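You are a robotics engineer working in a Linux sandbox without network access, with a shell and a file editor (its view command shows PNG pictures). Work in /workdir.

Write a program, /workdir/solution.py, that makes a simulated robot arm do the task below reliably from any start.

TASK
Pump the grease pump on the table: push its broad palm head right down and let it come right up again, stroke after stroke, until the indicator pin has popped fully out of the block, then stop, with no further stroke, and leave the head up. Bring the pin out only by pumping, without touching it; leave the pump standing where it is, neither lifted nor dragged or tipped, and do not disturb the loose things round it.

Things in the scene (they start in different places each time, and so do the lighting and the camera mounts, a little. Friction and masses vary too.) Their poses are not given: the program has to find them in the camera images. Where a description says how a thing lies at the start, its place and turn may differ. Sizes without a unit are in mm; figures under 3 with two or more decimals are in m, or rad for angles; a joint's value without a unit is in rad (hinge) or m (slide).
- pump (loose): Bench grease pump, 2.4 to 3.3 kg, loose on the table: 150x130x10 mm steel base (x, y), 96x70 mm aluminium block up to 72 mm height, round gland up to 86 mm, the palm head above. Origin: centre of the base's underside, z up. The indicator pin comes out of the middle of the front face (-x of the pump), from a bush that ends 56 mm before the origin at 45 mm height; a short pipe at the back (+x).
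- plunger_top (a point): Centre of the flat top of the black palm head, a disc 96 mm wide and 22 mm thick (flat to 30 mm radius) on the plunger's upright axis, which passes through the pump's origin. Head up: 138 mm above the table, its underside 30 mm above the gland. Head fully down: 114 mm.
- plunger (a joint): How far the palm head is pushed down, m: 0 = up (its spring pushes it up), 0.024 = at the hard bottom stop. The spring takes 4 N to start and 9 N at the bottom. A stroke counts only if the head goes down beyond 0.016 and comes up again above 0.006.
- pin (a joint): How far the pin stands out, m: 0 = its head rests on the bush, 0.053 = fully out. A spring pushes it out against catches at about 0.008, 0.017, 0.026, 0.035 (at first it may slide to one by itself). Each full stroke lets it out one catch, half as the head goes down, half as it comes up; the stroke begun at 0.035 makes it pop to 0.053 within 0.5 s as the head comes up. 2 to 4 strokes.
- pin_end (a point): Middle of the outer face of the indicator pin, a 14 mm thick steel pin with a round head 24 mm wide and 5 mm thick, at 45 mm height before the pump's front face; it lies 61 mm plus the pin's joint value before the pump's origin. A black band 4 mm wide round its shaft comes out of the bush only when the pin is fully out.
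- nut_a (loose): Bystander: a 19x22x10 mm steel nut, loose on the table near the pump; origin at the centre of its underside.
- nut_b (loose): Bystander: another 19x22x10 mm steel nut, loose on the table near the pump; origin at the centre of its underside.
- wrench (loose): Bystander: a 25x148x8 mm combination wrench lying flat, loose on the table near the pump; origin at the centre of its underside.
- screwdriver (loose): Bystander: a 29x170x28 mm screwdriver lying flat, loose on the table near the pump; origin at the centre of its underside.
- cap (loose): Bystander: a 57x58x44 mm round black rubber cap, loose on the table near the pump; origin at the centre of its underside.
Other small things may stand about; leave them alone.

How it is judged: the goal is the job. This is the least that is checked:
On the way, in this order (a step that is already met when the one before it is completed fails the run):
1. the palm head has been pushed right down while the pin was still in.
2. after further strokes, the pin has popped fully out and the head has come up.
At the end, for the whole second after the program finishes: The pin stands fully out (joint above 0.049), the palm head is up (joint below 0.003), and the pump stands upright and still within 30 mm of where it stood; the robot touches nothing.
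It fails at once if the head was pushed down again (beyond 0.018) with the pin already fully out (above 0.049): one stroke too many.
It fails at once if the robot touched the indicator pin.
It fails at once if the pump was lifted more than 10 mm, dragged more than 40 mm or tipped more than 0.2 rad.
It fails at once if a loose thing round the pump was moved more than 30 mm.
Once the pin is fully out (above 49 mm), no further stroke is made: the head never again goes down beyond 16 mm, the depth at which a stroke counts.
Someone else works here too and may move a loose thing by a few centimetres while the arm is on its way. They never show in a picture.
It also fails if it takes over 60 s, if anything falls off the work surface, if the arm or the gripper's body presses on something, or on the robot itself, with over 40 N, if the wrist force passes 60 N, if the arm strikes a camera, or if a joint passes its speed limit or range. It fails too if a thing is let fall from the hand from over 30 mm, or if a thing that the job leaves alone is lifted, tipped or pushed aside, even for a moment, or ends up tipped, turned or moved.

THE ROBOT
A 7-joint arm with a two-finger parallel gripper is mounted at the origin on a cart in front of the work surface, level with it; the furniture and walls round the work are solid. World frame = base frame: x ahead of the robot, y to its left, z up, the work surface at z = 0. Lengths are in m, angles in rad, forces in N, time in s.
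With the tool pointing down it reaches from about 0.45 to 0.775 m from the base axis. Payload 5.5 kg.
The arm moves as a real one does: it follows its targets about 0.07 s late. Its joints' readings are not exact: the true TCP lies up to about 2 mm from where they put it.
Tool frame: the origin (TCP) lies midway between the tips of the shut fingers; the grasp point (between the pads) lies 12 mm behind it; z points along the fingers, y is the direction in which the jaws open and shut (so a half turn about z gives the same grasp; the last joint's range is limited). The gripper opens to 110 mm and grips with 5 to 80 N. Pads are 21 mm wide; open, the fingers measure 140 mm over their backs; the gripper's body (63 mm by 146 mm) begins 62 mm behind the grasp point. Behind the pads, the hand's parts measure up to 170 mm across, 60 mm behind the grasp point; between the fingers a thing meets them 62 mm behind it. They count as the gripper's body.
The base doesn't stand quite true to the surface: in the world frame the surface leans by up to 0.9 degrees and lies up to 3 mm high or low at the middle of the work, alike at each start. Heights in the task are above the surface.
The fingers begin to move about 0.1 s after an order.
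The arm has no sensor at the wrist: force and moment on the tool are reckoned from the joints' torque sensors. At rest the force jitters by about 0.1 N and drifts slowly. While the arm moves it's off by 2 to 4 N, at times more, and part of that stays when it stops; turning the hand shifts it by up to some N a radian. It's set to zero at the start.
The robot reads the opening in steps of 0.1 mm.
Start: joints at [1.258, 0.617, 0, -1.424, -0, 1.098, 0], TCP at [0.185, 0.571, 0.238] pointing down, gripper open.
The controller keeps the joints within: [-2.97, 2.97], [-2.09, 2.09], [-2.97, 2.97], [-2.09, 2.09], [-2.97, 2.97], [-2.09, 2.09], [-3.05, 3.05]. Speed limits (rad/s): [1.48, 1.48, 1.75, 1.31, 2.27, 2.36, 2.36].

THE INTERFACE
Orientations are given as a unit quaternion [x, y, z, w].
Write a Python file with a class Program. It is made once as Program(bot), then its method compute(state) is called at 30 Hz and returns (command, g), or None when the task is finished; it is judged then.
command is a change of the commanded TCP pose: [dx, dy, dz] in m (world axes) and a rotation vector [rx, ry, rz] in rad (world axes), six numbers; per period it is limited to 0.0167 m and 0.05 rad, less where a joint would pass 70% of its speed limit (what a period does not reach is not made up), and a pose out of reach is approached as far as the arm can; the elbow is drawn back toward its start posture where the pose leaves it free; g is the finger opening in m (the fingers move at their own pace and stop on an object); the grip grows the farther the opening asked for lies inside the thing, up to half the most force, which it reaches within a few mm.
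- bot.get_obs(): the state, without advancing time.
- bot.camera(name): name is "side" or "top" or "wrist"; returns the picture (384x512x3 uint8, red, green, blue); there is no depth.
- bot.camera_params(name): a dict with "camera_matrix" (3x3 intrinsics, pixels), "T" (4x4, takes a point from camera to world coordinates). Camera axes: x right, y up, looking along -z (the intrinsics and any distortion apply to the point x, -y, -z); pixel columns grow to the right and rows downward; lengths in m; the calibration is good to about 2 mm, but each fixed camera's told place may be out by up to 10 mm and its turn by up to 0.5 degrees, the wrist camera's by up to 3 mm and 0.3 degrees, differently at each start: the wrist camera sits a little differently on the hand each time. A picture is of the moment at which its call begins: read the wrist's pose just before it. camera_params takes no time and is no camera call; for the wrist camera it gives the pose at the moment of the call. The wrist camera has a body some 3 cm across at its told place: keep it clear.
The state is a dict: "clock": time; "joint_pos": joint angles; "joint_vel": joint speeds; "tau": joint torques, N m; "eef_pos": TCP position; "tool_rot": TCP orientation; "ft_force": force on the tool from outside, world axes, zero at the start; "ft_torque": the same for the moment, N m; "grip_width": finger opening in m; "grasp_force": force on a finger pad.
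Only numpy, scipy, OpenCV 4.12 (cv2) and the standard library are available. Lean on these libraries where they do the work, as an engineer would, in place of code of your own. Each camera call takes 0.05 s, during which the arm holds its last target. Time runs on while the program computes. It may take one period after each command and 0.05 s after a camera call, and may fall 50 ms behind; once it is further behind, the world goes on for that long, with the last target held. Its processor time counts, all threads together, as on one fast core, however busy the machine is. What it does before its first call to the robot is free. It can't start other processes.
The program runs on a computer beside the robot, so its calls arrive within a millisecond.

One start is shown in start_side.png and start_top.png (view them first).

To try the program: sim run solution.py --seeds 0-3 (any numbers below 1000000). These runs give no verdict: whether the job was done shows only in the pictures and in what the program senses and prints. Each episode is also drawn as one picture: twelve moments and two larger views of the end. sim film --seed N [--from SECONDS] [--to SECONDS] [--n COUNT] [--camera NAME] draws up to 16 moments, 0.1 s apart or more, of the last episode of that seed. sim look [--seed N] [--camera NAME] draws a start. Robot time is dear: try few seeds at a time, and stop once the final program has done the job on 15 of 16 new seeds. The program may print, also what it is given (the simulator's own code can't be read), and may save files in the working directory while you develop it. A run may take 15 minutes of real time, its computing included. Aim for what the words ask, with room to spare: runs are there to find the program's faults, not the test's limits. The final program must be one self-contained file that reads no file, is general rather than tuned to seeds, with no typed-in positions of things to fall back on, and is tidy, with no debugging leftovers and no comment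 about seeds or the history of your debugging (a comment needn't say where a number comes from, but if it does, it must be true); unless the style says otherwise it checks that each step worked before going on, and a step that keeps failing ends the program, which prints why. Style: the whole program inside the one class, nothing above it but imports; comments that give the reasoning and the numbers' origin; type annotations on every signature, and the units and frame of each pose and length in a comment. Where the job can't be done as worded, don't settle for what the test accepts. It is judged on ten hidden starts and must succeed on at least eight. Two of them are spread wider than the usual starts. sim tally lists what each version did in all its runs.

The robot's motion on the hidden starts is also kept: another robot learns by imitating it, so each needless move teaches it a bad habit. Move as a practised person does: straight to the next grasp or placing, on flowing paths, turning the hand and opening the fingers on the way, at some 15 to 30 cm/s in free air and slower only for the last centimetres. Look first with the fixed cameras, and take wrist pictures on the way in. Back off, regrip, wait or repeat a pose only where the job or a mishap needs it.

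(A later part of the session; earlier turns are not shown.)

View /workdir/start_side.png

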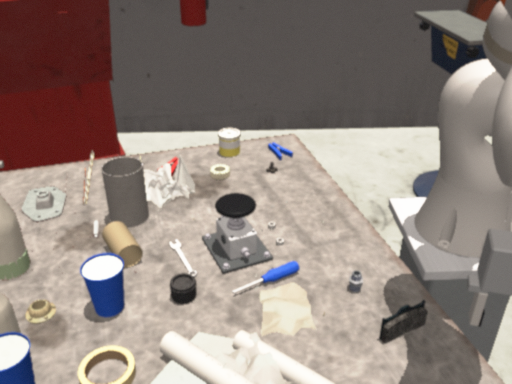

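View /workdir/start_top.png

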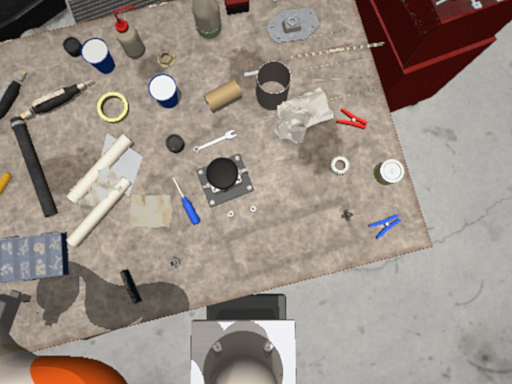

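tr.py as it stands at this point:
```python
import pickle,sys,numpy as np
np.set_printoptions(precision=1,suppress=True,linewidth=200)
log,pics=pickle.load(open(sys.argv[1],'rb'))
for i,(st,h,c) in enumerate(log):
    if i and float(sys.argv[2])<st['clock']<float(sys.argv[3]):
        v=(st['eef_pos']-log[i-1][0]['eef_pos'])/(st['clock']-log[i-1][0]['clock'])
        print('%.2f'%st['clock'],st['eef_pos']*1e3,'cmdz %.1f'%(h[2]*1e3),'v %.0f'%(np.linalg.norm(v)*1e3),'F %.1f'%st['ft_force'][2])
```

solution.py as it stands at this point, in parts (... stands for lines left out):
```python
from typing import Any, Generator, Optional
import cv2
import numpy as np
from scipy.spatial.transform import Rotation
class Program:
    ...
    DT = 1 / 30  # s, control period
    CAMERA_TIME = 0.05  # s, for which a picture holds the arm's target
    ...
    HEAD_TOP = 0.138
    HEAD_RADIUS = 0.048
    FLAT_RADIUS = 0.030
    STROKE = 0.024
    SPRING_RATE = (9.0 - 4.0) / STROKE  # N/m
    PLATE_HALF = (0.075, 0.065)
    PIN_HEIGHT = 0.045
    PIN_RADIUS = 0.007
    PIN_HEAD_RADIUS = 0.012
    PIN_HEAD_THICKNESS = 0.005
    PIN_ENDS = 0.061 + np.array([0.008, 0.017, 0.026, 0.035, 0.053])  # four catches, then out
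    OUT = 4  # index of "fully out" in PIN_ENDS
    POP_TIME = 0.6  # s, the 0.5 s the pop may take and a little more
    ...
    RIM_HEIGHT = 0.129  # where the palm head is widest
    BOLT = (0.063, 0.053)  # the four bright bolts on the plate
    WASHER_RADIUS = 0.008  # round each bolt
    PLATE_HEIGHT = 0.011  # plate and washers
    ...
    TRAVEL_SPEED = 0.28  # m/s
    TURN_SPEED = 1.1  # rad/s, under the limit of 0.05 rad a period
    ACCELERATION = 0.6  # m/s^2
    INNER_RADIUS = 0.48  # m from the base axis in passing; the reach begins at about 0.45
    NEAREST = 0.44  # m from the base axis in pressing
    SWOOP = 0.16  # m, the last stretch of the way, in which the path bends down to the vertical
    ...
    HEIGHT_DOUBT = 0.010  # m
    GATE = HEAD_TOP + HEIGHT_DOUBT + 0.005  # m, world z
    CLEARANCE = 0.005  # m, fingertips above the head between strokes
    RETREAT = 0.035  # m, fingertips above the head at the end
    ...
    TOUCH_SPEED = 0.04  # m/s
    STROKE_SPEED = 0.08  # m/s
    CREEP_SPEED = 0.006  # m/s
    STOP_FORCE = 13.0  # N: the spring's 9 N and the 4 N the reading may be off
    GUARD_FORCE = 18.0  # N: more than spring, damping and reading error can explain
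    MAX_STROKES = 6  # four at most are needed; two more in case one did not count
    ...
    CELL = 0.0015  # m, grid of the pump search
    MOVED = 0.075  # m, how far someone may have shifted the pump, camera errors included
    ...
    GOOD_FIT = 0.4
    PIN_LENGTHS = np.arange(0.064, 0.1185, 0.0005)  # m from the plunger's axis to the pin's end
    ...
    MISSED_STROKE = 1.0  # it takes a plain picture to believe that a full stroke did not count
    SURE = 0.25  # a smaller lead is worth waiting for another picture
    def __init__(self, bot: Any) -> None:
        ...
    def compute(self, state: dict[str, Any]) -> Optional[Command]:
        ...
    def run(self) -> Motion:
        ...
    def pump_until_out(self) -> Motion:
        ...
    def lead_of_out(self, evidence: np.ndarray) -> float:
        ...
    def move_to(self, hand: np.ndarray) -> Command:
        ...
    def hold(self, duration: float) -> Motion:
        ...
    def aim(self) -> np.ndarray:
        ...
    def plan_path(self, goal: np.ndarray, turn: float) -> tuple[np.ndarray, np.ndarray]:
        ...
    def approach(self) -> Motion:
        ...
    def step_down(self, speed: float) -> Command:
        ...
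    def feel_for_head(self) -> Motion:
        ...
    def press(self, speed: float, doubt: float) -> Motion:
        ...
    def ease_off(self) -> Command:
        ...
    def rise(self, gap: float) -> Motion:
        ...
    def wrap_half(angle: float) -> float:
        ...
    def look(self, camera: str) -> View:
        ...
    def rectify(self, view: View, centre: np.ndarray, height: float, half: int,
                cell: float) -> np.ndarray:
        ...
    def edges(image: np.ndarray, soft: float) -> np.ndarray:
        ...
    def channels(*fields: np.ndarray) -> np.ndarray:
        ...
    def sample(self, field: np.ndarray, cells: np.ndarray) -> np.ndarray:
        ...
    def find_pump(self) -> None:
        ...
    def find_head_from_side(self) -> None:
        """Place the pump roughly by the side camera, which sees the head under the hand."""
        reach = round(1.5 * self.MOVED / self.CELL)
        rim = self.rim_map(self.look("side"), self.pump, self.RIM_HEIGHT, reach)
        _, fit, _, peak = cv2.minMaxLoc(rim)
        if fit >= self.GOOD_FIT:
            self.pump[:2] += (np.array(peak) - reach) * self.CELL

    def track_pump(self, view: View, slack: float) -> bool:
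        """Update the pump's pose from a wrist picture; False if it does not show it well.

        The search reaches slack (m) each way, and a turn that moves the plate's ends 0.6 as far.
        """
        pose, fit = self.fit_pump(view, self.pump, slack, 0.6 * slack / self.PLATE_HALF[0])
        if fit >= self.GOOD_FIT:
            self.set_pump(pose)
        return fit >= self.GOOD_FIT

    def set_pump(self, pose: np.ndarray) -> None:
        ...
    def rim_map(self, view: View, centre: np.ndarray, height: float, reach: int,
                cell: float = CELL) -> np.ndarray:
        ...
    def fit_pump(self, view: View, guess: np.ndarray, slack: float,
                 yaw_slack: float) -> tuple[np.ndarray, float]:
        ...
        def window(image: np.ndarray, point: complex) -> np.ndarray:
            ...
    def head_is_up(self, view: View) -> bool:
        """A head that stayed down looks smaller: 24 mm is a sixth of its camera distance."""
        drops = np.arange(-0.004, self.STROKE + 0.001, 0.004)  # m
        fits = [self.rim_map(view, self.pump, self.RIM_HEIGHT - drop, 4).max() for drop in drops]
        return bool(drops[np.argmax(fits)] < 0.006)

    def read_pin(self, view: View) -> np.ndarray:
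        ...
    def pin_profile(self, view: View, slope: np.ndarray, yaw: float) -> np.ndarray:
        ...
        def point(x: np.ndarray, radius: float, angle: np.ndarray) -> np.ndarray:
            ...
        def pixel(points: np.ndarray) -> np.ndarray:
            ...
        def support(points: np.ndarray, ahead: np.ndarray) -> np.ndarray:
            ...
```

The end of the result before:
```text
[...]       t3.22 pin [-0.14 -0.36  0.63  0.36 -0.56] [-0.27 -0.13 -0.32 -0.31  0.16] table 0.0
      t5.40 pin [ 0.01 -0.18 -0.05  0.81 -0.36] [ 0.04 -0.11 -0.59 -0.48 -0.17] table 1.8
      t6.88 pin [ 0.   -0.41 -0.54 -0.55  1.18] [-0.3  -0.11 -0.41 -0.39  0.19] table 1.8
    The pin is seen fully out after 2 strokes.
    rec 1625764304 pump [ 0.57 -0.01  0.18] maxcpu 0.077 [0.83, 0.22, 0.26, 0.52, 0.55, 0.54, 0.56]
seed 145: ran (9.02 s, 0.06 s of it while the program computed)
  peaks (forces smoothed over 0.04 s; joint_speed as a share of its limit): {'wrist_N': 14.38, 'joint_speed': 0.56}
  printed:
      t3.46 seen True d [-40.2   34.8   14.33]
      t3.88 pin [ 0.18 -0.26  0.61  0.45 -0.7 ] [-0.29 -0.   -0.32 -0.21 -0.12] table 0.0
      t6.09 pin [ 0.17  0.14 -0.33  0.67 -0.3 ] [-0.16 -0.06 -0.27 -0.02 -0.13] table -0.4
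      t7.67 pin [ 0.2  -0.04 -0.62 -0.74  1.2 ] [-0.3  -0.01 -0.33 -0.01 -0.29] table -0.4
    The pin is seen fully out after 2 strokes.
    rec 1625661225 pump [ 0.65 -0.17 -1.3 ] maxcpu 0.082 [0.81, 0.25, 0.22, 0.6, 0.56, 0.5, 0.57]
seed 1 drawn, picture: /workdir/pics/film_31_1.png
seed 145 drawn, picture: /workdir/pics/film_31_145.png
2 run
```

```bash
cd /workdir; python3 - <<'E'
s=open('solution.py').read()
def rep(a,b):
    global s
    assert s.count(a)==1,a
    s=s.replace(a,b)
rep('''        if fit >= self.GOOD_FIT:
            self.set_pump(pose)
        return fit >= self.GOOD_FIT
''','''        # Clutter may hide the bolts. A weaker fit will do where the pump was expected anyway.
        as_expected = (np.linalg.norm(pose[:2] - self.pump[:2]) < 0.015
                       and abs(pose[2] - self.pump[2]) < 0.06)
        if fit >= self.GOOD_FIT:
            self.set_pump(pose)
        return bool(fit >= self.GOOD_FIT or (as_expected and fit >= 0.6 * self.GOOD_FIT))
''')
rep('''        """A head that stayed down looks smaller: 24 mm is a sixth of its camera distance."""''','''        """Whether the head has followed the fingers up. One that stayed down looks smaller,
        by a sixth at full stroke; the camera's told place limits this check to some 10 mm."""''')
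rep("drops[np.argmax(fits)] < 0.006","drops[np.argmax(fits)] < 0.010")
open('solution.py','w').write(s)
E
python3 tr.py d/r162283642c.pkl 2.6 4.2;  python3 mkdev.py '[0.0,0.1,0.]'; sim run dev.py --seeds 162; cat solution.py; awk 'length>100' solution.py
```

```text
2.61 [510.4  65.1 234.4] cmdz 229.6 v 281 F 2.2
2.64 [514.2  56.7 233. ] cmdz 227.3 v 279 F 1.0
2.67 [518.   48.4 231.2] cmdz 224.7 v 279 F 1.8
2.71 [521.6  40.3 229.1] cmdz 222.0 v 275 F 2.3
2.74 [525.1  32.4 226.7] cmdz 216.6 v 266 F 1.0
2.77 [528.6  24.6 224. ] cmdz 210.7 v 269 F 3.9
2.86 [535.5   7.9 217. ] cmdz 207.2 v 234 F 4.1
2.89 [538.1   2.6 214.1] cmdz 203.7 v 196 F 1.3
2.92 [540.8  -3.7 210.4] cmdz 200.1 v 233 F 2.1
2.96 [543.1  -9.4 206.7] cmdz 196.4 v 218 F 1.2
2.99 [545.2 -14.5 203. ] cmdz 192.7 v 196 F 1.2
3.02 [547.  -18.9 199.4] cmdz 189.1 v 182 F 2.0
3.06 [548.7 -23.  195.7] cmdz 185.5 v 170 F 2.2
3.09 [550.1 -26.5 192.1] cmdz 182.0 v 158 F 0.9
3.12 [551.4 -29.6 188.4] cmdz 176.1 v 149 F 0.9
3.16 [552.5 -32.4 184.8] cmdz 171.0 v 143 F 3.8
3.24 [554.4 -37.9 176.6] cmdz 168.7 v 120 F 4.5
3.27 [555.5 -41.  173.9] cmdz 166.8 v 128 F 1.3
3.31 [556.8 -46.4 171. ] cmdz 165.3 v 189 F -0.8
3.34 [558.  -53.  168.6] cmdz 164.0 v 214 F -0.7
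3.38 [559.2 -59.7 166.7] cmdz 163.2 v 212 F -0.0
3.41 [560.3 -65.8 165.2] cmdz 162.8 v 192 F 0.5
3.44 [561.2 -71.2 164. ] cmdz 162.8 v 165 F -0.5
3.48 [562.  -75.6 163.3] cmdz 162.8 v 138 F -0.7
3.51 [562.6 -79.3 162.9] cmdz 162.8 v 112 F -0.4
3.54 [563.1 -82.3 162.7] cmdz 162.8 v 91 F 1.2
3.58 [563.6 -84.8 162.7] cmdz 162.8 v 75 F 0.4
3.61 [563.9 -86.8 162.7] cmdz 162.1 v 62 F 0.1
3.64 [564.2 -88.5 162.7] cmdz 160.8 v 52 F 1.3
3.67 [564.6 -90.  162.4] cmdz 159.5 v 46 F 2.0
3.71 [564.9 -91.2 161.7] cmdz 158.2 v 44 F 1.7
3.74 [565.1 -92.3 160.5] cmdz 156.8 v 48 F 1.2
3.77 [565.2 -93.3 159.3] cmdz 155.5 v 48 F 0.5
3.81 [565.4 -94.1 157.9] cmdz 154.2 v 46 F 0.7
3.84 [565.5 -94.7 156.6] cmdz 152.8 v 45 F 1.7
3.88 [565.6 -95.3 155.3] cmdz 151.5 v 44 F 1.1
3.91 [565.7 -95.7 153.9] cmdz 150.2 v 42 F 0.4
3.94 [565.7 -95.9 152.6] cmdz 148.8 v 40 F 1.6
3.98 [565.7 -95.9 151.2] cmdz 147.5 v 40 F 2.0
4.01 [565.8 -96.  149.9] cmdz 146.2 v 40 F 1.1
4.04 [565.7 -96.  148.6] cmdz 144.8 v 40 F 2.3
4.08 [565.7 -96.  147.3] cmdz 143.5 v 40 F 1.6
4.11 [565.7 -96.  145.9] cmdz 142.2 v 40 F 0.7
4.14 [565.7 -95.9 144.6] cmdz 140.8 v 40 F 1.4
4.17 [565.7 -95.9 143.2] cmdz 139.5 v 40 F 2.2
seed 162: ran (8.5 s, 0.07 s of it while the program computed)
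  peaks (forces smoothed over 0.04 s; joint_speed as a share of its limit): {'wrist_N': 17.64, 'joint_speed': 0.44}
  printed:
      t2.60 seen False d [0. 0. 0.]
      t2.98 seen False d [0. 0. 0.]
      side [   6.  -100.5    0. ]
      t3.62 seen True d [4.2 0.  0. ]
      t3.62 pin [ 0.03  0.14  0.67 -0.07 -0.8 ] [-0.36 -0.02 -0.32 -0.3  -0.17] table 0.0
      t5.67 pin [ 0.05 -0.12  0.07  0.64 -0.71] [-0.2  -0.12 -0.42 -0.36 -0.51] table 0.5
      t7.15 pin [ 0.03 -0.33 -0.69 -0.44  1.16] [-0.29 -0.04 -0.26 -0.26 -0.16] table 0.4
    The pin is seen fully out after 2 strokes.
    rec 1630754929 pump [ 0.57 -0.1  -0.44] maxcpu 0.092 [0.78, 0.22, 0.26, 0.26, 0.27, 0.56, 0.51, 0.55]
seed 162 drawn, picture: /workdir/pics/film_32_162.png
1 run
from typing import Any, Generator, Optional

import cv2
import numpy as np
from scipy.spatial.transform import Rotation


class Program:
    """Pump the grease pump with the shut fingertips until its indicator pin has popped out.

    The fixed cameras find the pump. On the way in the hand turns so that the wrist camera
    looks across the pump's long axis: both ends then show beside the palm head, so it need
    not be known beforehand which of them carries the pin. Every stroke goes down until the
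    bottom stop is felt and up until the fingers are clear, and there the pin is read.

    Units are m, rad, s and N. "World" is the robot's base frame. A pump pose is (x, y, yaw)
    in the world, its yaw known up to a half turn; the "pump frame" has x along that yaw and
    z up from the table. A hand pose is the TCP's (x, y, z, turn) in the world, with the tool
    pointing down and the turn counted about z from the start.
    """

    Command = tuple[np.ndarray, float]  # change of TCP pose (world; m, rad), opening (m)
    Motion = Generator[Command, None, None]
    View = tuple[np.ndarray, np.ndarray]  # log brightness, 3x4 projection world (m) -> pixel

    DT = 1 / 30  # s, control period
    CAMERA_TIME = 0.05  # s, for which a picture holds the arm's target

    # The pump, from the task's description (pump frame, m).
    HEAD_TOP = 0.138
    HEAD_RADIUS = 0.048
    FLAT_RADIUS = 0.030
    STROKE = 0.024
    SPRING_RATE = (9.0 - 4.0) / STROKE  # N/m
    PLATE_HALF = (0.075, 0.065)
    PIN_HEIGHT = 0.045
    PIN_RADIUS = 0.007
    PIN_HEAD_RADIUS = 0.012
    PIN_HEAD_THICKNESS = 0.005
    PIN_ENDS = 0.061 + np.array([0.008, 0.017, 0.026, 0.035, 0.053])  # four catches, then out
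    OUT = 4  # index of "fully out" in PIN_ENDS
    POP_TIME = 0.6  # s, the 0.5 s the pop may take and a little more
    # The pump, as measured in pictures (pump frame, m).
    RIM_HEIGHT = 0.129  # where the palm head is widest
    BOLT = (0.063, 0.053)  # the four bright bolts on the plate
    WASHER_RADIUS = 0.008  # round each bolt
    PLATE_HEIGHT = 0.011  # plate and washers

    # Free motion.
    TRAVEL_SPEED = 0.28  # m/s
    TURN_SPEED = 1.1  # rad/s, under the limit of 0.05 rad a period
    ACCELERATION = 0.6  # m/s^2
    INNER_RADIUS = 0.48  # m from the base axis in passing; the reach begins at about 0.45
    NEAREST = 0.44  # m from the base axis in pressing
    SWOOP = 0.16  # m, the last stretch of the way, in which the path bends down to the vertical
    # Table height (3 mm), its lean (5 mm in 0.3 m) and the TCP (2 mm) add up to the doubt about
    # the head's height; the hand is slow and feeling for it from 5 mm above that.
    HEIGHT_DOUBT = 0.010  # m
    GATE = HEAD_TOP + HEIGHT_DOUBT + 0.005  # m, world z
    CLEARANCE = 0.005  # m, fingertips above the head between strokes
    RETREAT = 0.035  # m, fingertips above the head at the end

    # Pressing. The arm meets the stop with some 25 N/mm (measured) and lags by 0.07 s, so
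    # at creeping speed the force overshoots by about 10 N.
    TOUCH_SPEED = 0.04  # m/s
    STROKE_SPEED = 0.08  # m/s
    CREEP_SPEED = 0.006  # m/s
    STOP_FORCE = 13.0  # N: the spring's 9 N and the 4 N the reading may be off
    GUARD_FORCE = 18.0  # N: more than spring, damping and reading error can explain
    MAX_STROKES = 6  # four at most are needed; two more in case one did not count

    # Vision.
    CELL = 0.0015  # m, grid of the pump search
    MOVED = 0.075  # m, how far someone may have shifted the pump, camera errors included
    # In pictures the pump fits by 0.5 (wrist camera, half hidden) to 0.85, clutter by 0.2 to 0.35.
    GOOD_FIT = 0.4
    PIN_LENGTHS = np.arange(0.064, 0.1185, 0.0005)  # m from the plunger's axis to the pin's end
    # In units of read_pin's evidence, where a plainly seen pin leads by about 1.
    MISSED_STROKE = 1.0  # it takes a plain picture to believe that a full stroke did not count
    SURE = 0.25  # a smaller lead is worth waiting for another picture

    def __init__(self, bot: Any) -> None:
        self.bot = bot
        self.state: dict[str, Any] = {}
        self.hand = np.zeros(4)  # commanded hand pose
        self.pump = np.zeros(3)  # pump pose
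        self.table = 0.0  # m, world z of the table under the pump; known once the head is felt
        self.force_zero = 0.0  # N, vertical force reading while going down in free air
        self.first_reading = np.zeros((2, len(self.PIN_ENDS)))  # of the pin, before any stroke
        self.script = self.run()

    def compute(self, state: dict[str, Any]) -> Optional[Command]:
        self.state = state
        return next(self.script, None)

    # ------------------------------------------------------------------ the job

    def run(self) -> Motion:
        self.hand[:3] = self.state["eef_pos"]
        try:
            self.find_pump()
            yield from self.approach()
            yield from self.pump_until_out()
        except RuntimeError as reason:
            print(f"Giving up: {reason}.")
            yield self.ease_off()
        # Whatever happened, leave the head free.
        if self.hand[2] < self.table + self.HEAD_TOP + self.RETREAT - 0.002:
            yield from self.rise(self.RETREAT)

    def pump_until_out(self) -> Motion:
        """Make strokes, reading the pin after each, and stop as soon as it is out.

        belief[end, catch] is the picture evidence for the pin being on that end of the pump
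        at that catch. It moves on one catch with each stroke, so that all pictures decide
        together and one poor picture causes neither a stroke too many nor one too few.
        """
        belief = np.full((2, len(self.PIN_ENDS)), -np.inf)
        belief[:, :3] = self.first_reading[:, :3]  # 2 to 4 strokes are needed
        for stroke in range(1, self.MAX_STROKES + 1):
            if stroke == 1:
                yield from self.feel_for_head()
                yield from self.press(self.TOUCH_SPEED, doubt=0.001)
            else:
                yield from self.press(0.0, doubt=0.0)
            expected = belief - self.MISSED_STROKE
            expected[:, 1:] = np.maximum(expected[:, 1:], belief[:, :-1])
            last = self.lead_of_out(expected) > 0
            yield from self.rise(self.RETREAT if last else self.CLEARANCE)

            # Go on at once only if the pin is plainly still in; otherwise give it time to pop.
            deadline = self.state["clock"] + self.POP_TIME
            while True:
                view = self.look("wrist")
                late = self.state["clock"] >= deadline
                seen = self.track_pump(view, 0.015) or self.track_pump(view, self.MOVED)
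                reading = self.read_pin(view)
                belief = expected + reading
                head_up = seen and self.head_is_up(view)
                popped = min(self.lead_of_out(reading), self.lead_of_out(belief)) > self.SURE
                still_in = not last and self.lead_of_out(belief) < -self.SURE
                if late or (head_up and (popped or still_in)):
                    break
                yield from self.hold(0.15)
            if not seen:
                raise RuntimeError("the wrist camera has lost the pump")
            if not head_up:
                raise RuntimeError("the palm head does not come up")
            if self.lead_of_out(belief) > 0:
                how = "seen" if popped else "by the count of catches, not plainly seen,"
                print(f"The pin is {how} fully out after {stroke} strokes.")
                return
        raise RuntimeError(f"the pin is not out after {self.MAX_STROKES} strokes")

    def lead_of_out(self, evidence: np.ndarray) -> float:
        """By how much the evidence favours 'fully out' over the best of the catches."""
        return float(evidence[:, self.OUT].max() - evidence[:, :self.OUT].max())

    # ------------------------------------------------------------------ motion

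    def move_to(self, hand: np.ndarray) -> Command:
        """One period's command toward a hand pose, fingers shut.

        The step is kept within the controller's limits so that self.hand stays its target.
        """
        step = hand - self.hand
        step[:3] *= min(1.0, 0.016 / (np.linalg.norm(step[:3]) + 1e-12))
        step[3] = np.clip(step[3], -0.045, 0.045)
        self.hand = self.hand + step
        return np.array([*step[:3], 0.0, 0.0, step[3]]), 0.0

    def hold(self, duration: float) -> Motion:
        for _ in range(round(duration / self.DT)):
            yield self.move_to(self.hand)

    def aim(self) -> np.ndarray:
        """The pump pose with x, y at the spot to press: the middle of the head, or up to 20 mm
        farther out on its flat if the pump stands at the inner end of the reach."""
        distance = np.linalg.norm(self.pump[:2])
        outward = np.clip(self.NEAREST - distance, 0.0, 0.02)
        return np.array([*self.pump[:2] * (1 + outward / distance), self.pump[2]])

    def plan_path(self, goal: np.ndarray, turn: float) -> tuple[np.ndarray, np.ndarray]:
        """Hand poses from here to the gate above goal (world x, y), turning by turn (rad) on
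        the way, and the way (m) left from each of them."""
        start = self.hand[:2]
        share = 1 - np.linspace(1, 0, 400) ** 2  # dense at the end, where the path is steep
        xy = start + np.outer(share, goal - start)
        # A straight line, bowed outward just enough to stay within reach.
        middle = (start + goal) / 2
        bow = np.outer(4 * share * (1 - share), middle / np.linalg.norm(middle))
        inner = min(self.INNER_RADIUS, np.linalg.norm(goal) - 0.01)
        for size in np.arange(0.0, 0.4, 0.005):
            if np.linalg.norm(xy + size * bow, axis=1).min() >= inner:
                break
        xy += size * bow
        # Level at the start height, above everything on the table; then a quarter ellipse.
        away = np.minimum(np.linalg.norm(xy - goal, axis=1) / self.SWOOP, 1.0)
        z = self.GATE + (self.hand[2] - self.GATE) * np.sqrt(1 - (1 - away) ** 2)
        path = np.column_stack([xy, z, turn * share])
        steps = np.linalg.norm(np.diff(path[:, :3], axis=0), axis=1)
        return path, np.append(np.cumsum(steps[::-1])[::-1], 0.0)

    def approach(self) -> Motion:
        """Fly to the gate above the head in one move, steering by wrist pictures at the end."""
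        # The camera sits on the tool's -x side. Of the two ways to put it across the pump,
        # take the one that shares the turning between the hand and the last joint, which
        # keeps that joint well inside its range.
        side = Rotation.from_quat(self.state["tool_rot"]).apply([-1.0, 0.0, 0.0])
        heading = np.arctan2(side[1], side[0])  # rad, world
        swing = np.arctan2(self.pump[1], self.pump[0]) - np.arctan2(self.hand[1], self.hand[0])
        turn = swing / 2 + self.wrap_half(self.pump[2] + np.pi / 2 - heading - swing / 2)
        planned = self.aim()
        path, way = self.plan_path(planned[:2], turn)
        turning = max(abs(turn), abs(turn - swing), 0.1)  # rad, of the hand or the last joint
        top_speed = min(self.TRAVEL_SPEED,
                        self.TURN_SPEED * np.linalg.norm(planned[:2] - self.hand[:2]) / turning)

        # Way left (m) at each picture: when the pump has just come into view, in time to follow
        # it if it was moved, and with the hand all but over the head, to check the aim.
        pictures = [0.10, 0.03]
        left, speed, misses, due = way[0], 0.0, 0, False
        shift, shift_rate = np.zeros(3), np.zeros(3)  # correction to the plan, as a pump pose
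        while left > 0:
            if due:
                view = self.look("wrist")
                left -= speed * self.CAMERA_TIME
                if self.track_pump(view, self.MOVED) or len(pictures) > 1:
                    pictures.pop(0)
                else:
                    misses += 1
                    if misses > 2:
                        raise RuntimeError("the wrist camera does not find the pump")
< truncated lines 293-362 >
...        break
            if z < stop - 0.007:
                raise RuntimeError("felt no bottom stop")
            room = max(self.hand[2] - stop - doubt, 0.0)
            speed = min(speed + self.ACCELERATION * self.DT, self.STROKE_SPEED,
                        self.CREEP_SPEED + min(np.sqrt(0.5 * room), 12.0 * room))
            yield self.step_down(speed)
        if z > stop + 0.005:
            raise RuntimeError("the palm head jams before it is right down")
        self.table = z + self.STROKE - self.HEAD_TOP  # the stop is a sharper mark than the touch
        yield self.ease_off()

    def ease_off(self) -> Command:
        """Take back the descent that the arm has not yet followed, so the force rises no more."""
        z = max(self.hand[2], self.state["eef_pos"][2] + 0.0005)
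        return self.move_to(np.array([*self.hand[:2], z, self.hand[3]]))

    def rise(self, gap: float) -> Motion:
        """Lift the fingertips smoothly to gap (m) above the raised head."""
        start = self.hand.copy()
        lift = self.table + self.HEAD_TOP + gap - start[2]
        # Peak acceleration of this cubic is 6 * lift / duration^2.
        count = max(1, round(np.sqrt(6 * abs(lift) / self.ACCELERATION) / self.DT))
        for share in np.arange(1, count + 1) / count:
            yield self.move_to(start + [0.0, 0.0, lift * share ** 2 * (3 - 2 * share), 0.0])

    @staticmethod
    def wrap_half(angle: float) -> float:
        """The angle (rad) modulo a half turn, within +-pi/2."""
        return (angle + np.pi / 2) % np.pi - np.pi / 2

    # ------------------------------------------------------------------ vision

    def look(self, camera: str) -> View:
        """Take a picture. In log brightness a contrast is the same in light and in shadow."""
        params = self.bot.camera_params(camera)
        grey = cv2.cvtColor(self.bot.camera(camera).astype(np.float32), cv2.COLOR_RGB2GRAY)
        flip = np.diag([1.0, -1.0, -1.0])
        return np.log(grey + 15), params["camera_matrix"] @ flip @ np.linalg.inv(params["T"])[:3]

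    def rectify(self, view: View, centre: np.ndarray, height: float, half: int,
                cell: float) -> np.ndarray:
        """Map of the level plane at height (m above the table) round centre (world x, y).

        Columns run along world x, rows along y, `half` cells of size cell (m) each way.
        """
        plane = np.array([[cell, 0, centre[0] - half * cell], [0, cell, centre[1] - half * cell],
                          [0, 0, self.table + height], [0, 0, 1]])
        return cv2.warpPerspective(view[0], view[1] @ plane, (2 * half + 1, 2 * half + 1),
                                   flags=cv2.INTER_LINEAR | cv2.WARP_INVERSE_MAP,
                                   borderMode=cv2.BORDER_REPLICATE)

    @staticmethod
    def edges(image: np.ndarray, soft: float) -> np.ndarray:
        """Gradient as d/dcolumn + i d/drow, its length levelling off at 1 beyond `soft` a cell."""
        gx = cv2.Sobel(image, cv2.CV_32F, 1, 0, scale=1 / 8)
        gy = cv2.Sobel(image, cv2.CV_32F, 0, 1, scale=1 / 8)
        length = np.sqrt(gx * gx + gy * gy + soft * soft)
        return cv2.merge([gx / length, gy / length]).view(np.complex64)[..., 0]

    @staticmethod
    def channels(*fields: np.ndarray) -> np.ndarray:
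        """Complex arrays as the float channels that OpenCV takes."""
        return np.stack(fields, -1).astype(np.complex64).view(np.float32)

    def sample(self, field: np.ndarray, cells: np.ndarray) -> np.ndarray:
        """Interpolate a complex image at cells given as column + i row."""
        grid = self.channels(cells.reshape(-1, cells.shape[-1]))
        values = cv2.remap(self.channels(field), grid, None, cv2.INTER_LINEAR)
        return values.view(np.complex64).reshape(cells.shape)

    def find_pump(self) -> None:
        """Find the pump anywhere in reach with the fixed cameras.

        Candidates are dark circles of the head's size at the head's height in both pictures;
        the plate and its bolts under the circle tell the pump from cans and caps.
        """
        top, side = self.look("top"), self.look("side")
        centre, half, cell = np.array([0.35, 0.0]), 165, 0.003  # world m; covers the reach ahead
        rims = [self.rim_map(view, centre, self.RIM_HEIGHT, half, cell) for view in (top, side)]
        # The two cameras' told poses can put the head some 30 mm apart.
        score = rims[0] + 0.5 * cv2.dilate(rims[1], np.ones((21, 21)))
        y, x = np.mgrid[-half:half + 1, -half:half + 1] * cell + centre[::-1, None, None]
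        score[abs(np.hypot(x, y) - 0.61) > 0.22] = -np.inf  # the reach and 6 cm to spare
        found = []
        for _ in range(3):
            peak = np.unravel_index(score.argmax(), score.shape)
            guess = np.array([x[peak], y[peak], 0.0])
            pose, fit = self.fit_pump(top, guess, slack=0.012, yaw_slack=np.pi / 2)
            found.append((fit, pose))
            score[np.hypot(x - guess[0], y - guess[1]) < self.HEAD_RADIUS] = -np.inf
        fit, pose = max(found, key=lambda candidate: candidate[0])
        if fit < self.GOOD_FIT:
            raise RuntimeError("the fixed cameras do not show the pump")
        self.set_pump(pose)

    def find_head_from_side(self) -> None:
        """Place the pump roughly by the side camera, which sees the head under the hand."""
        reach = round(1.5 * self.MOVED / self.CELL)
        rim = self.rim_map(self.look("side"), self.pump, self.RIM_HEIGHT, reach)
        _, fit, _, peak = cv2.minMaxLoc(rim)
        if fit >= self.GOOD_FIT:
            self.pump[:2] += (np.array(peak) - reach) * self.CELL

    def track_pump(self, view: View, slack: float) -> bool:
        """Update the pump's pose from a wrist picture; False if it does not show it well.

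        The search reaches slack (m) each way, and a turn that moves the plate's ends 0.6 as far.
        """
        pose, fit = self.fit_pump(view, self.pump, slack, 0.6 * slack / self.PLATE_HALF[0])
        # Clutter may hide the bolts. A weaker fit will do where the pump was expected anyway.
        as_expected = (np.linalg.norm(pose[:2] - self.pump[:2]) < 0.015
                       and abs(pose[2] - self.pump[2]) < 0.06)
        if fit >= self.GOOD_FIT:
            self.set_pump(pose)
        return bool(fit >= self.GOOD_FIT or (as_expected and fit >= 0.6 * self.GOOD_FIT))

    def set_pump(self, pose: np.ndarray) -> None:
        """Adopt a pump pose, keeping the ends of the pump named as before."""
        self.pump = np.array([*pose[:2], self.pump[2] + self.wrap_half(pose[2] - self.pump[2])])

    def rim_map(self, view: View, centre: np.ndarray, height: float, reach: int,
                cell: float = CELL) -> np.ndarray:
        """How much of the head's outline (0 to 1) shows at height (m above the table), for
        each place of its axis up to `reach` cells (m) round centre (world x, y)."""
        ring = round(self.HEAD_RADIUS / cell) + 3
        slope = self.edges(self.rectify(view, centre, height, reach + ring, cell), 0.06)
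        y, x = np.mgrid[-ring:ring + 1, -ring:ring + 1] * cell
        weight = np.exp(-((np.hypot(x, y) - self.HEAD_RADIUS) / cell) ** 2)
        outward = np.exp(1j * np.arctan2(y, x))
        # Matching the doubled angle as well shuts out edges that cross the circle askew.
        field = self.channels(slope, slope * slope)
        kernel = self.channels(outward * weight, outward * outward * weight)
        return cv2.matchTemplate(field, kernel, cv2.TM_CCORR) / (2 * weight.sum())

    def fit_pump(self, view: View, guess: np.ndarray, slack: float,
                 yaw_slack: float) -> tuple[np.ndarray, float]:
        """Best pump pose within slack (m) and yaw_slack (rad) of the guessed one, and how
        much (0 to 1) of the head's outline, the plate's outline and the bolts it explains."""
        reach, margin = round(slack / self.CELL), round(0.105 / self.CELL)
        plane = self.rectify(view, guess, self.PLATE_HEIGHT, reach + margin, self.CELL)
        slope = self.edges(cv2.GaussianBlur(plane, (0, 0), 0.8), 0.05)
        spots = cv2.GaussianBlur(plane, (0, 0), 2.0) - cv2.GaussianBlur(plane, (0, 0), 5.0)
        spots = np.tanh(np.maximum(spots, 0) / 0.2)
        # The head stands 12 cm above the plate, so errors of tilt shift the two by a cell or so.
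        rim = cv2.dilate(self.rim_map(view, guess, self.RIM_HEIGHT, reach), np.ones((3, 3)))

        # Points and directions of the pump frame are complex, x + iy: turning is a product.
        (px, py), (bx, by) = self.PLATE_HALF, self.BOLT
        along = np.array([-0.9, -0.6, -0.3, 0.3, 0.6, 0.9])  # spares the pin and the pipe
        outline = np.concatenate([px + 1j * py * along, px * along + 1j * py])
        brighter = np.repeat([1, 1j], along.size)  # the plate is darker than the table
        outline, brighter = np.append(outline, -outline), np.append(brighter, -brighter)
        bolts = np.array([bx + 1j * by, bx - 1j * by, -bx + 1j * by, -bx - 1j * by])

        def window(image: np.ndarray, point: complex) -> np.ndarray:
            """The image under one point of the pump (m), for every place of the pump."""
            row, column = (margin + round(v / self.CELL) for v in (point.imag, point.real))
            return image[row:row + 2 * reach + 1, column:column + 2 * reach + 1]

        fit, place, yaw = -np.inf, 0j, 0.0
        for angle in guess[2] + np.arange(-yaw_slack, yaw_slack, 0.04):
            turn = np.exp(1j * angle)
            edge = sum(window(slope, turn * p) * np.conj(n) for p, n in zip(outline, brighter))
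            bolt = sum(window(spots, turn * p) for p in bolts)
            total = (rim + (edge / turn).real / outline.size + bolt / bolts.size) / 3
            _, best, _, (column, row) = cv2.minMaxLoc(total)
            if best > fit:
                fit, place, yaw = best, complex(column - reach, row - reach) * self.CELL, angle

        # Refine below a cell, on the outlines of the plate and of the bolts' washers.
        spokes = np.exp(2j * np.pi * np.arange(8) / 8)
        outline = np.append(outline, bolts[:, None] + self.WASHER_RADIUS * spokes)
        brighter = np.append(brighter, np.tile(-spokes, bolts.size))
        steps = np.linspace(-1, 1, 11)
        dx, dy, dyaw = (v.reshape(-1, 1) for v in np.meshgrid(steps, steps, steps))
        places, yaws = place + 0.003 * (dx + 1j * dy), yaw + 0.05 * dyaw
        cells = (places + np.exp(1j * yaws) * outline) / self.CELL + (reach + margin) * (1 + 1j)
        sharp = self.sample(self.edges(plane, 0.25), cells)
        k = (sharp * np.conj(np.exp(1j * yaws) * brighter)).real.sum(1).argmax()
        return np.array([guess[0] + places[k, 0].real, guess[1] + places[k, 0].imag, yaws[k, 0]]), fit

    def head_is_up(self, view: View) -> bool:
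        """Whether the head has followed the fingers up. One that stayed down looks smaller,
        by a sixth at full stroke; the camera's told place limits this check to some 10 mm."""
        drops = np.arange(-0.004, self.STROKE + 0.001, 0.004)  # m
        fits = [self.rim_map(view, self.pump, self.RIM_HEIGHT - drop, 4).max() for drop in drops]
        return bool(drops[np.argmax(fits)] < 0.010)

    def read_pin(self, view: View) -> np.ndarray:
        """Evidence [end of the pump, catch] for the pin standing there; about 1 if plain."""
        slope = self.edges(view[0], 0.025)
        profiles = [self.pin_profile(view, slope, self.pump[2] + half) for half in (0.0, np.pi)]
        near = abs(self.PIN_LENGTHS - self.PIN_ENDS[:, None]) < 0.003
        return np.array([[profile[cells].max() for cells in near] for profile in profiles])

    def pin_profile(self, view: View, slope: np.ndarray, yaw: float) -> np.ndarray:
        """Evidence for each of PIN_LENGTHS that the pin, pointing along yaw (world), ends there.

        Steel may look lighter or darker than the table, so only the direction of edges is
        used: the rims of the pin's head, and the lengthwise shading of the shaft up to it.
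        """
        frame = np.eye(4)  # pin frame -> world: on the plunger's axis, x along the pin, z up
        frame[:3, :3] = Rotation.from_euler("z", yaw).as_matrix()
        frame[:3, 3] = [*self.pump[:2], self.table + self.PIN_HEIGHT]
        projection = view[1] @ frame
        eye = -np.linalg.solve(projection[:, :3], projection[:, 3])  # camera, pin frame
        facing = np.arctan2(eye[1], eye[2])  # rad round the pin, the side the camera sees
        sideways = np.linspace(-0.004, 0.004, 5)[:, None, None]  # m, doubt about the pin's axis

        def point(x: np.ndarray, radius: float, angle: np.ndarray) -> np.ndarray:
            """Points (pin frame, m) at x along the pin and at angle (rad) round it."""
            y, z = radius * np.sin(facing + angle), radius * np.cos(facing + angle)
            return np.stack(np.broadcast_arrays(x, sideways + y, z), -1)

        def pixel(points: np.ndarray) -> np.ndarray:
            u, v, w = np.moveaxis(points @ projection[:, :3].T + projection[:, 3], -1, 0)
            return (u + 1j * v) / w

        def support(points: np.ndarray, ahead: np.ndarray) -> np.ndarray:
            """Mean agreement of the picture with lines from points toward points just ahead;
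            negative on bare table, zero where the palm head hides them."""
            at = pixel(points)
            run = pixel(ahead) - at
            agreement = -((self.sample(slope, at) * abs(run) / run) ** 2).real
            share = (self.RIM_HEIGHT - self.PIN_HEIGHT - points[..., 2:]) / (eye[2] - points[..., 2:])
            passing = np.linalg.norm((points + share * (eye - points))[..., :2], axis=-1)
            return ((agreement - 0.2) * (passing > self.HEAD_RADIUS + 0.002)).mean(-1)

        # Seen from over the pump: the near half of the outer rim and all of the inner one.
        x = self.PIN_LENGTHS[:, None]
        arc = np.radians(np.arange(-70, 71, 14))
        rim_x = x - np.repeat([0.0, self.PIN_HEAD_THICKNESS, self.PIN_HEAD_THICKNESS], arc.size)
        rim_angle = np.concatenate([arc, arc, arc + np.pi])
        head = support(point(rim_x, self.PIN_HEAD_RADIUS, rim_angle),
                       point(rim_x, self.PIN_HEAD_RADIUS, rim_angle + 0.01))
        # The shaft shows up to about 10 mm short of the end; 20 mm of it weigh as much as half a head.
        across = np.arcsin(np.linspace(-1, 1, 9))
        shaft = support(point(x - 0.010, self.PIN_RADIUS, across),
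                        point(x - 0.009, self.PIN_RADIUS, across))
        step = self.PIN_LENGTHS[1] - self.PIN_LENGTHS[0]
        return (2 * head + np.cumsum(shaft, -1) * step / 0.02).max(0)
        return np.array([guess[0] + places[k, 0].real, guess[1] + places[k, 0].imag, yaws[k, 0]]), fit
            share = (self.RIM_HEIGHT - self.PIN_HEIGHT - points[..., 2:]) / (eye[2] - points[..., 2:])
        # The shaft shows up to about 10 mm short of the end; 20 mm of it weigh as much as half a head.
```

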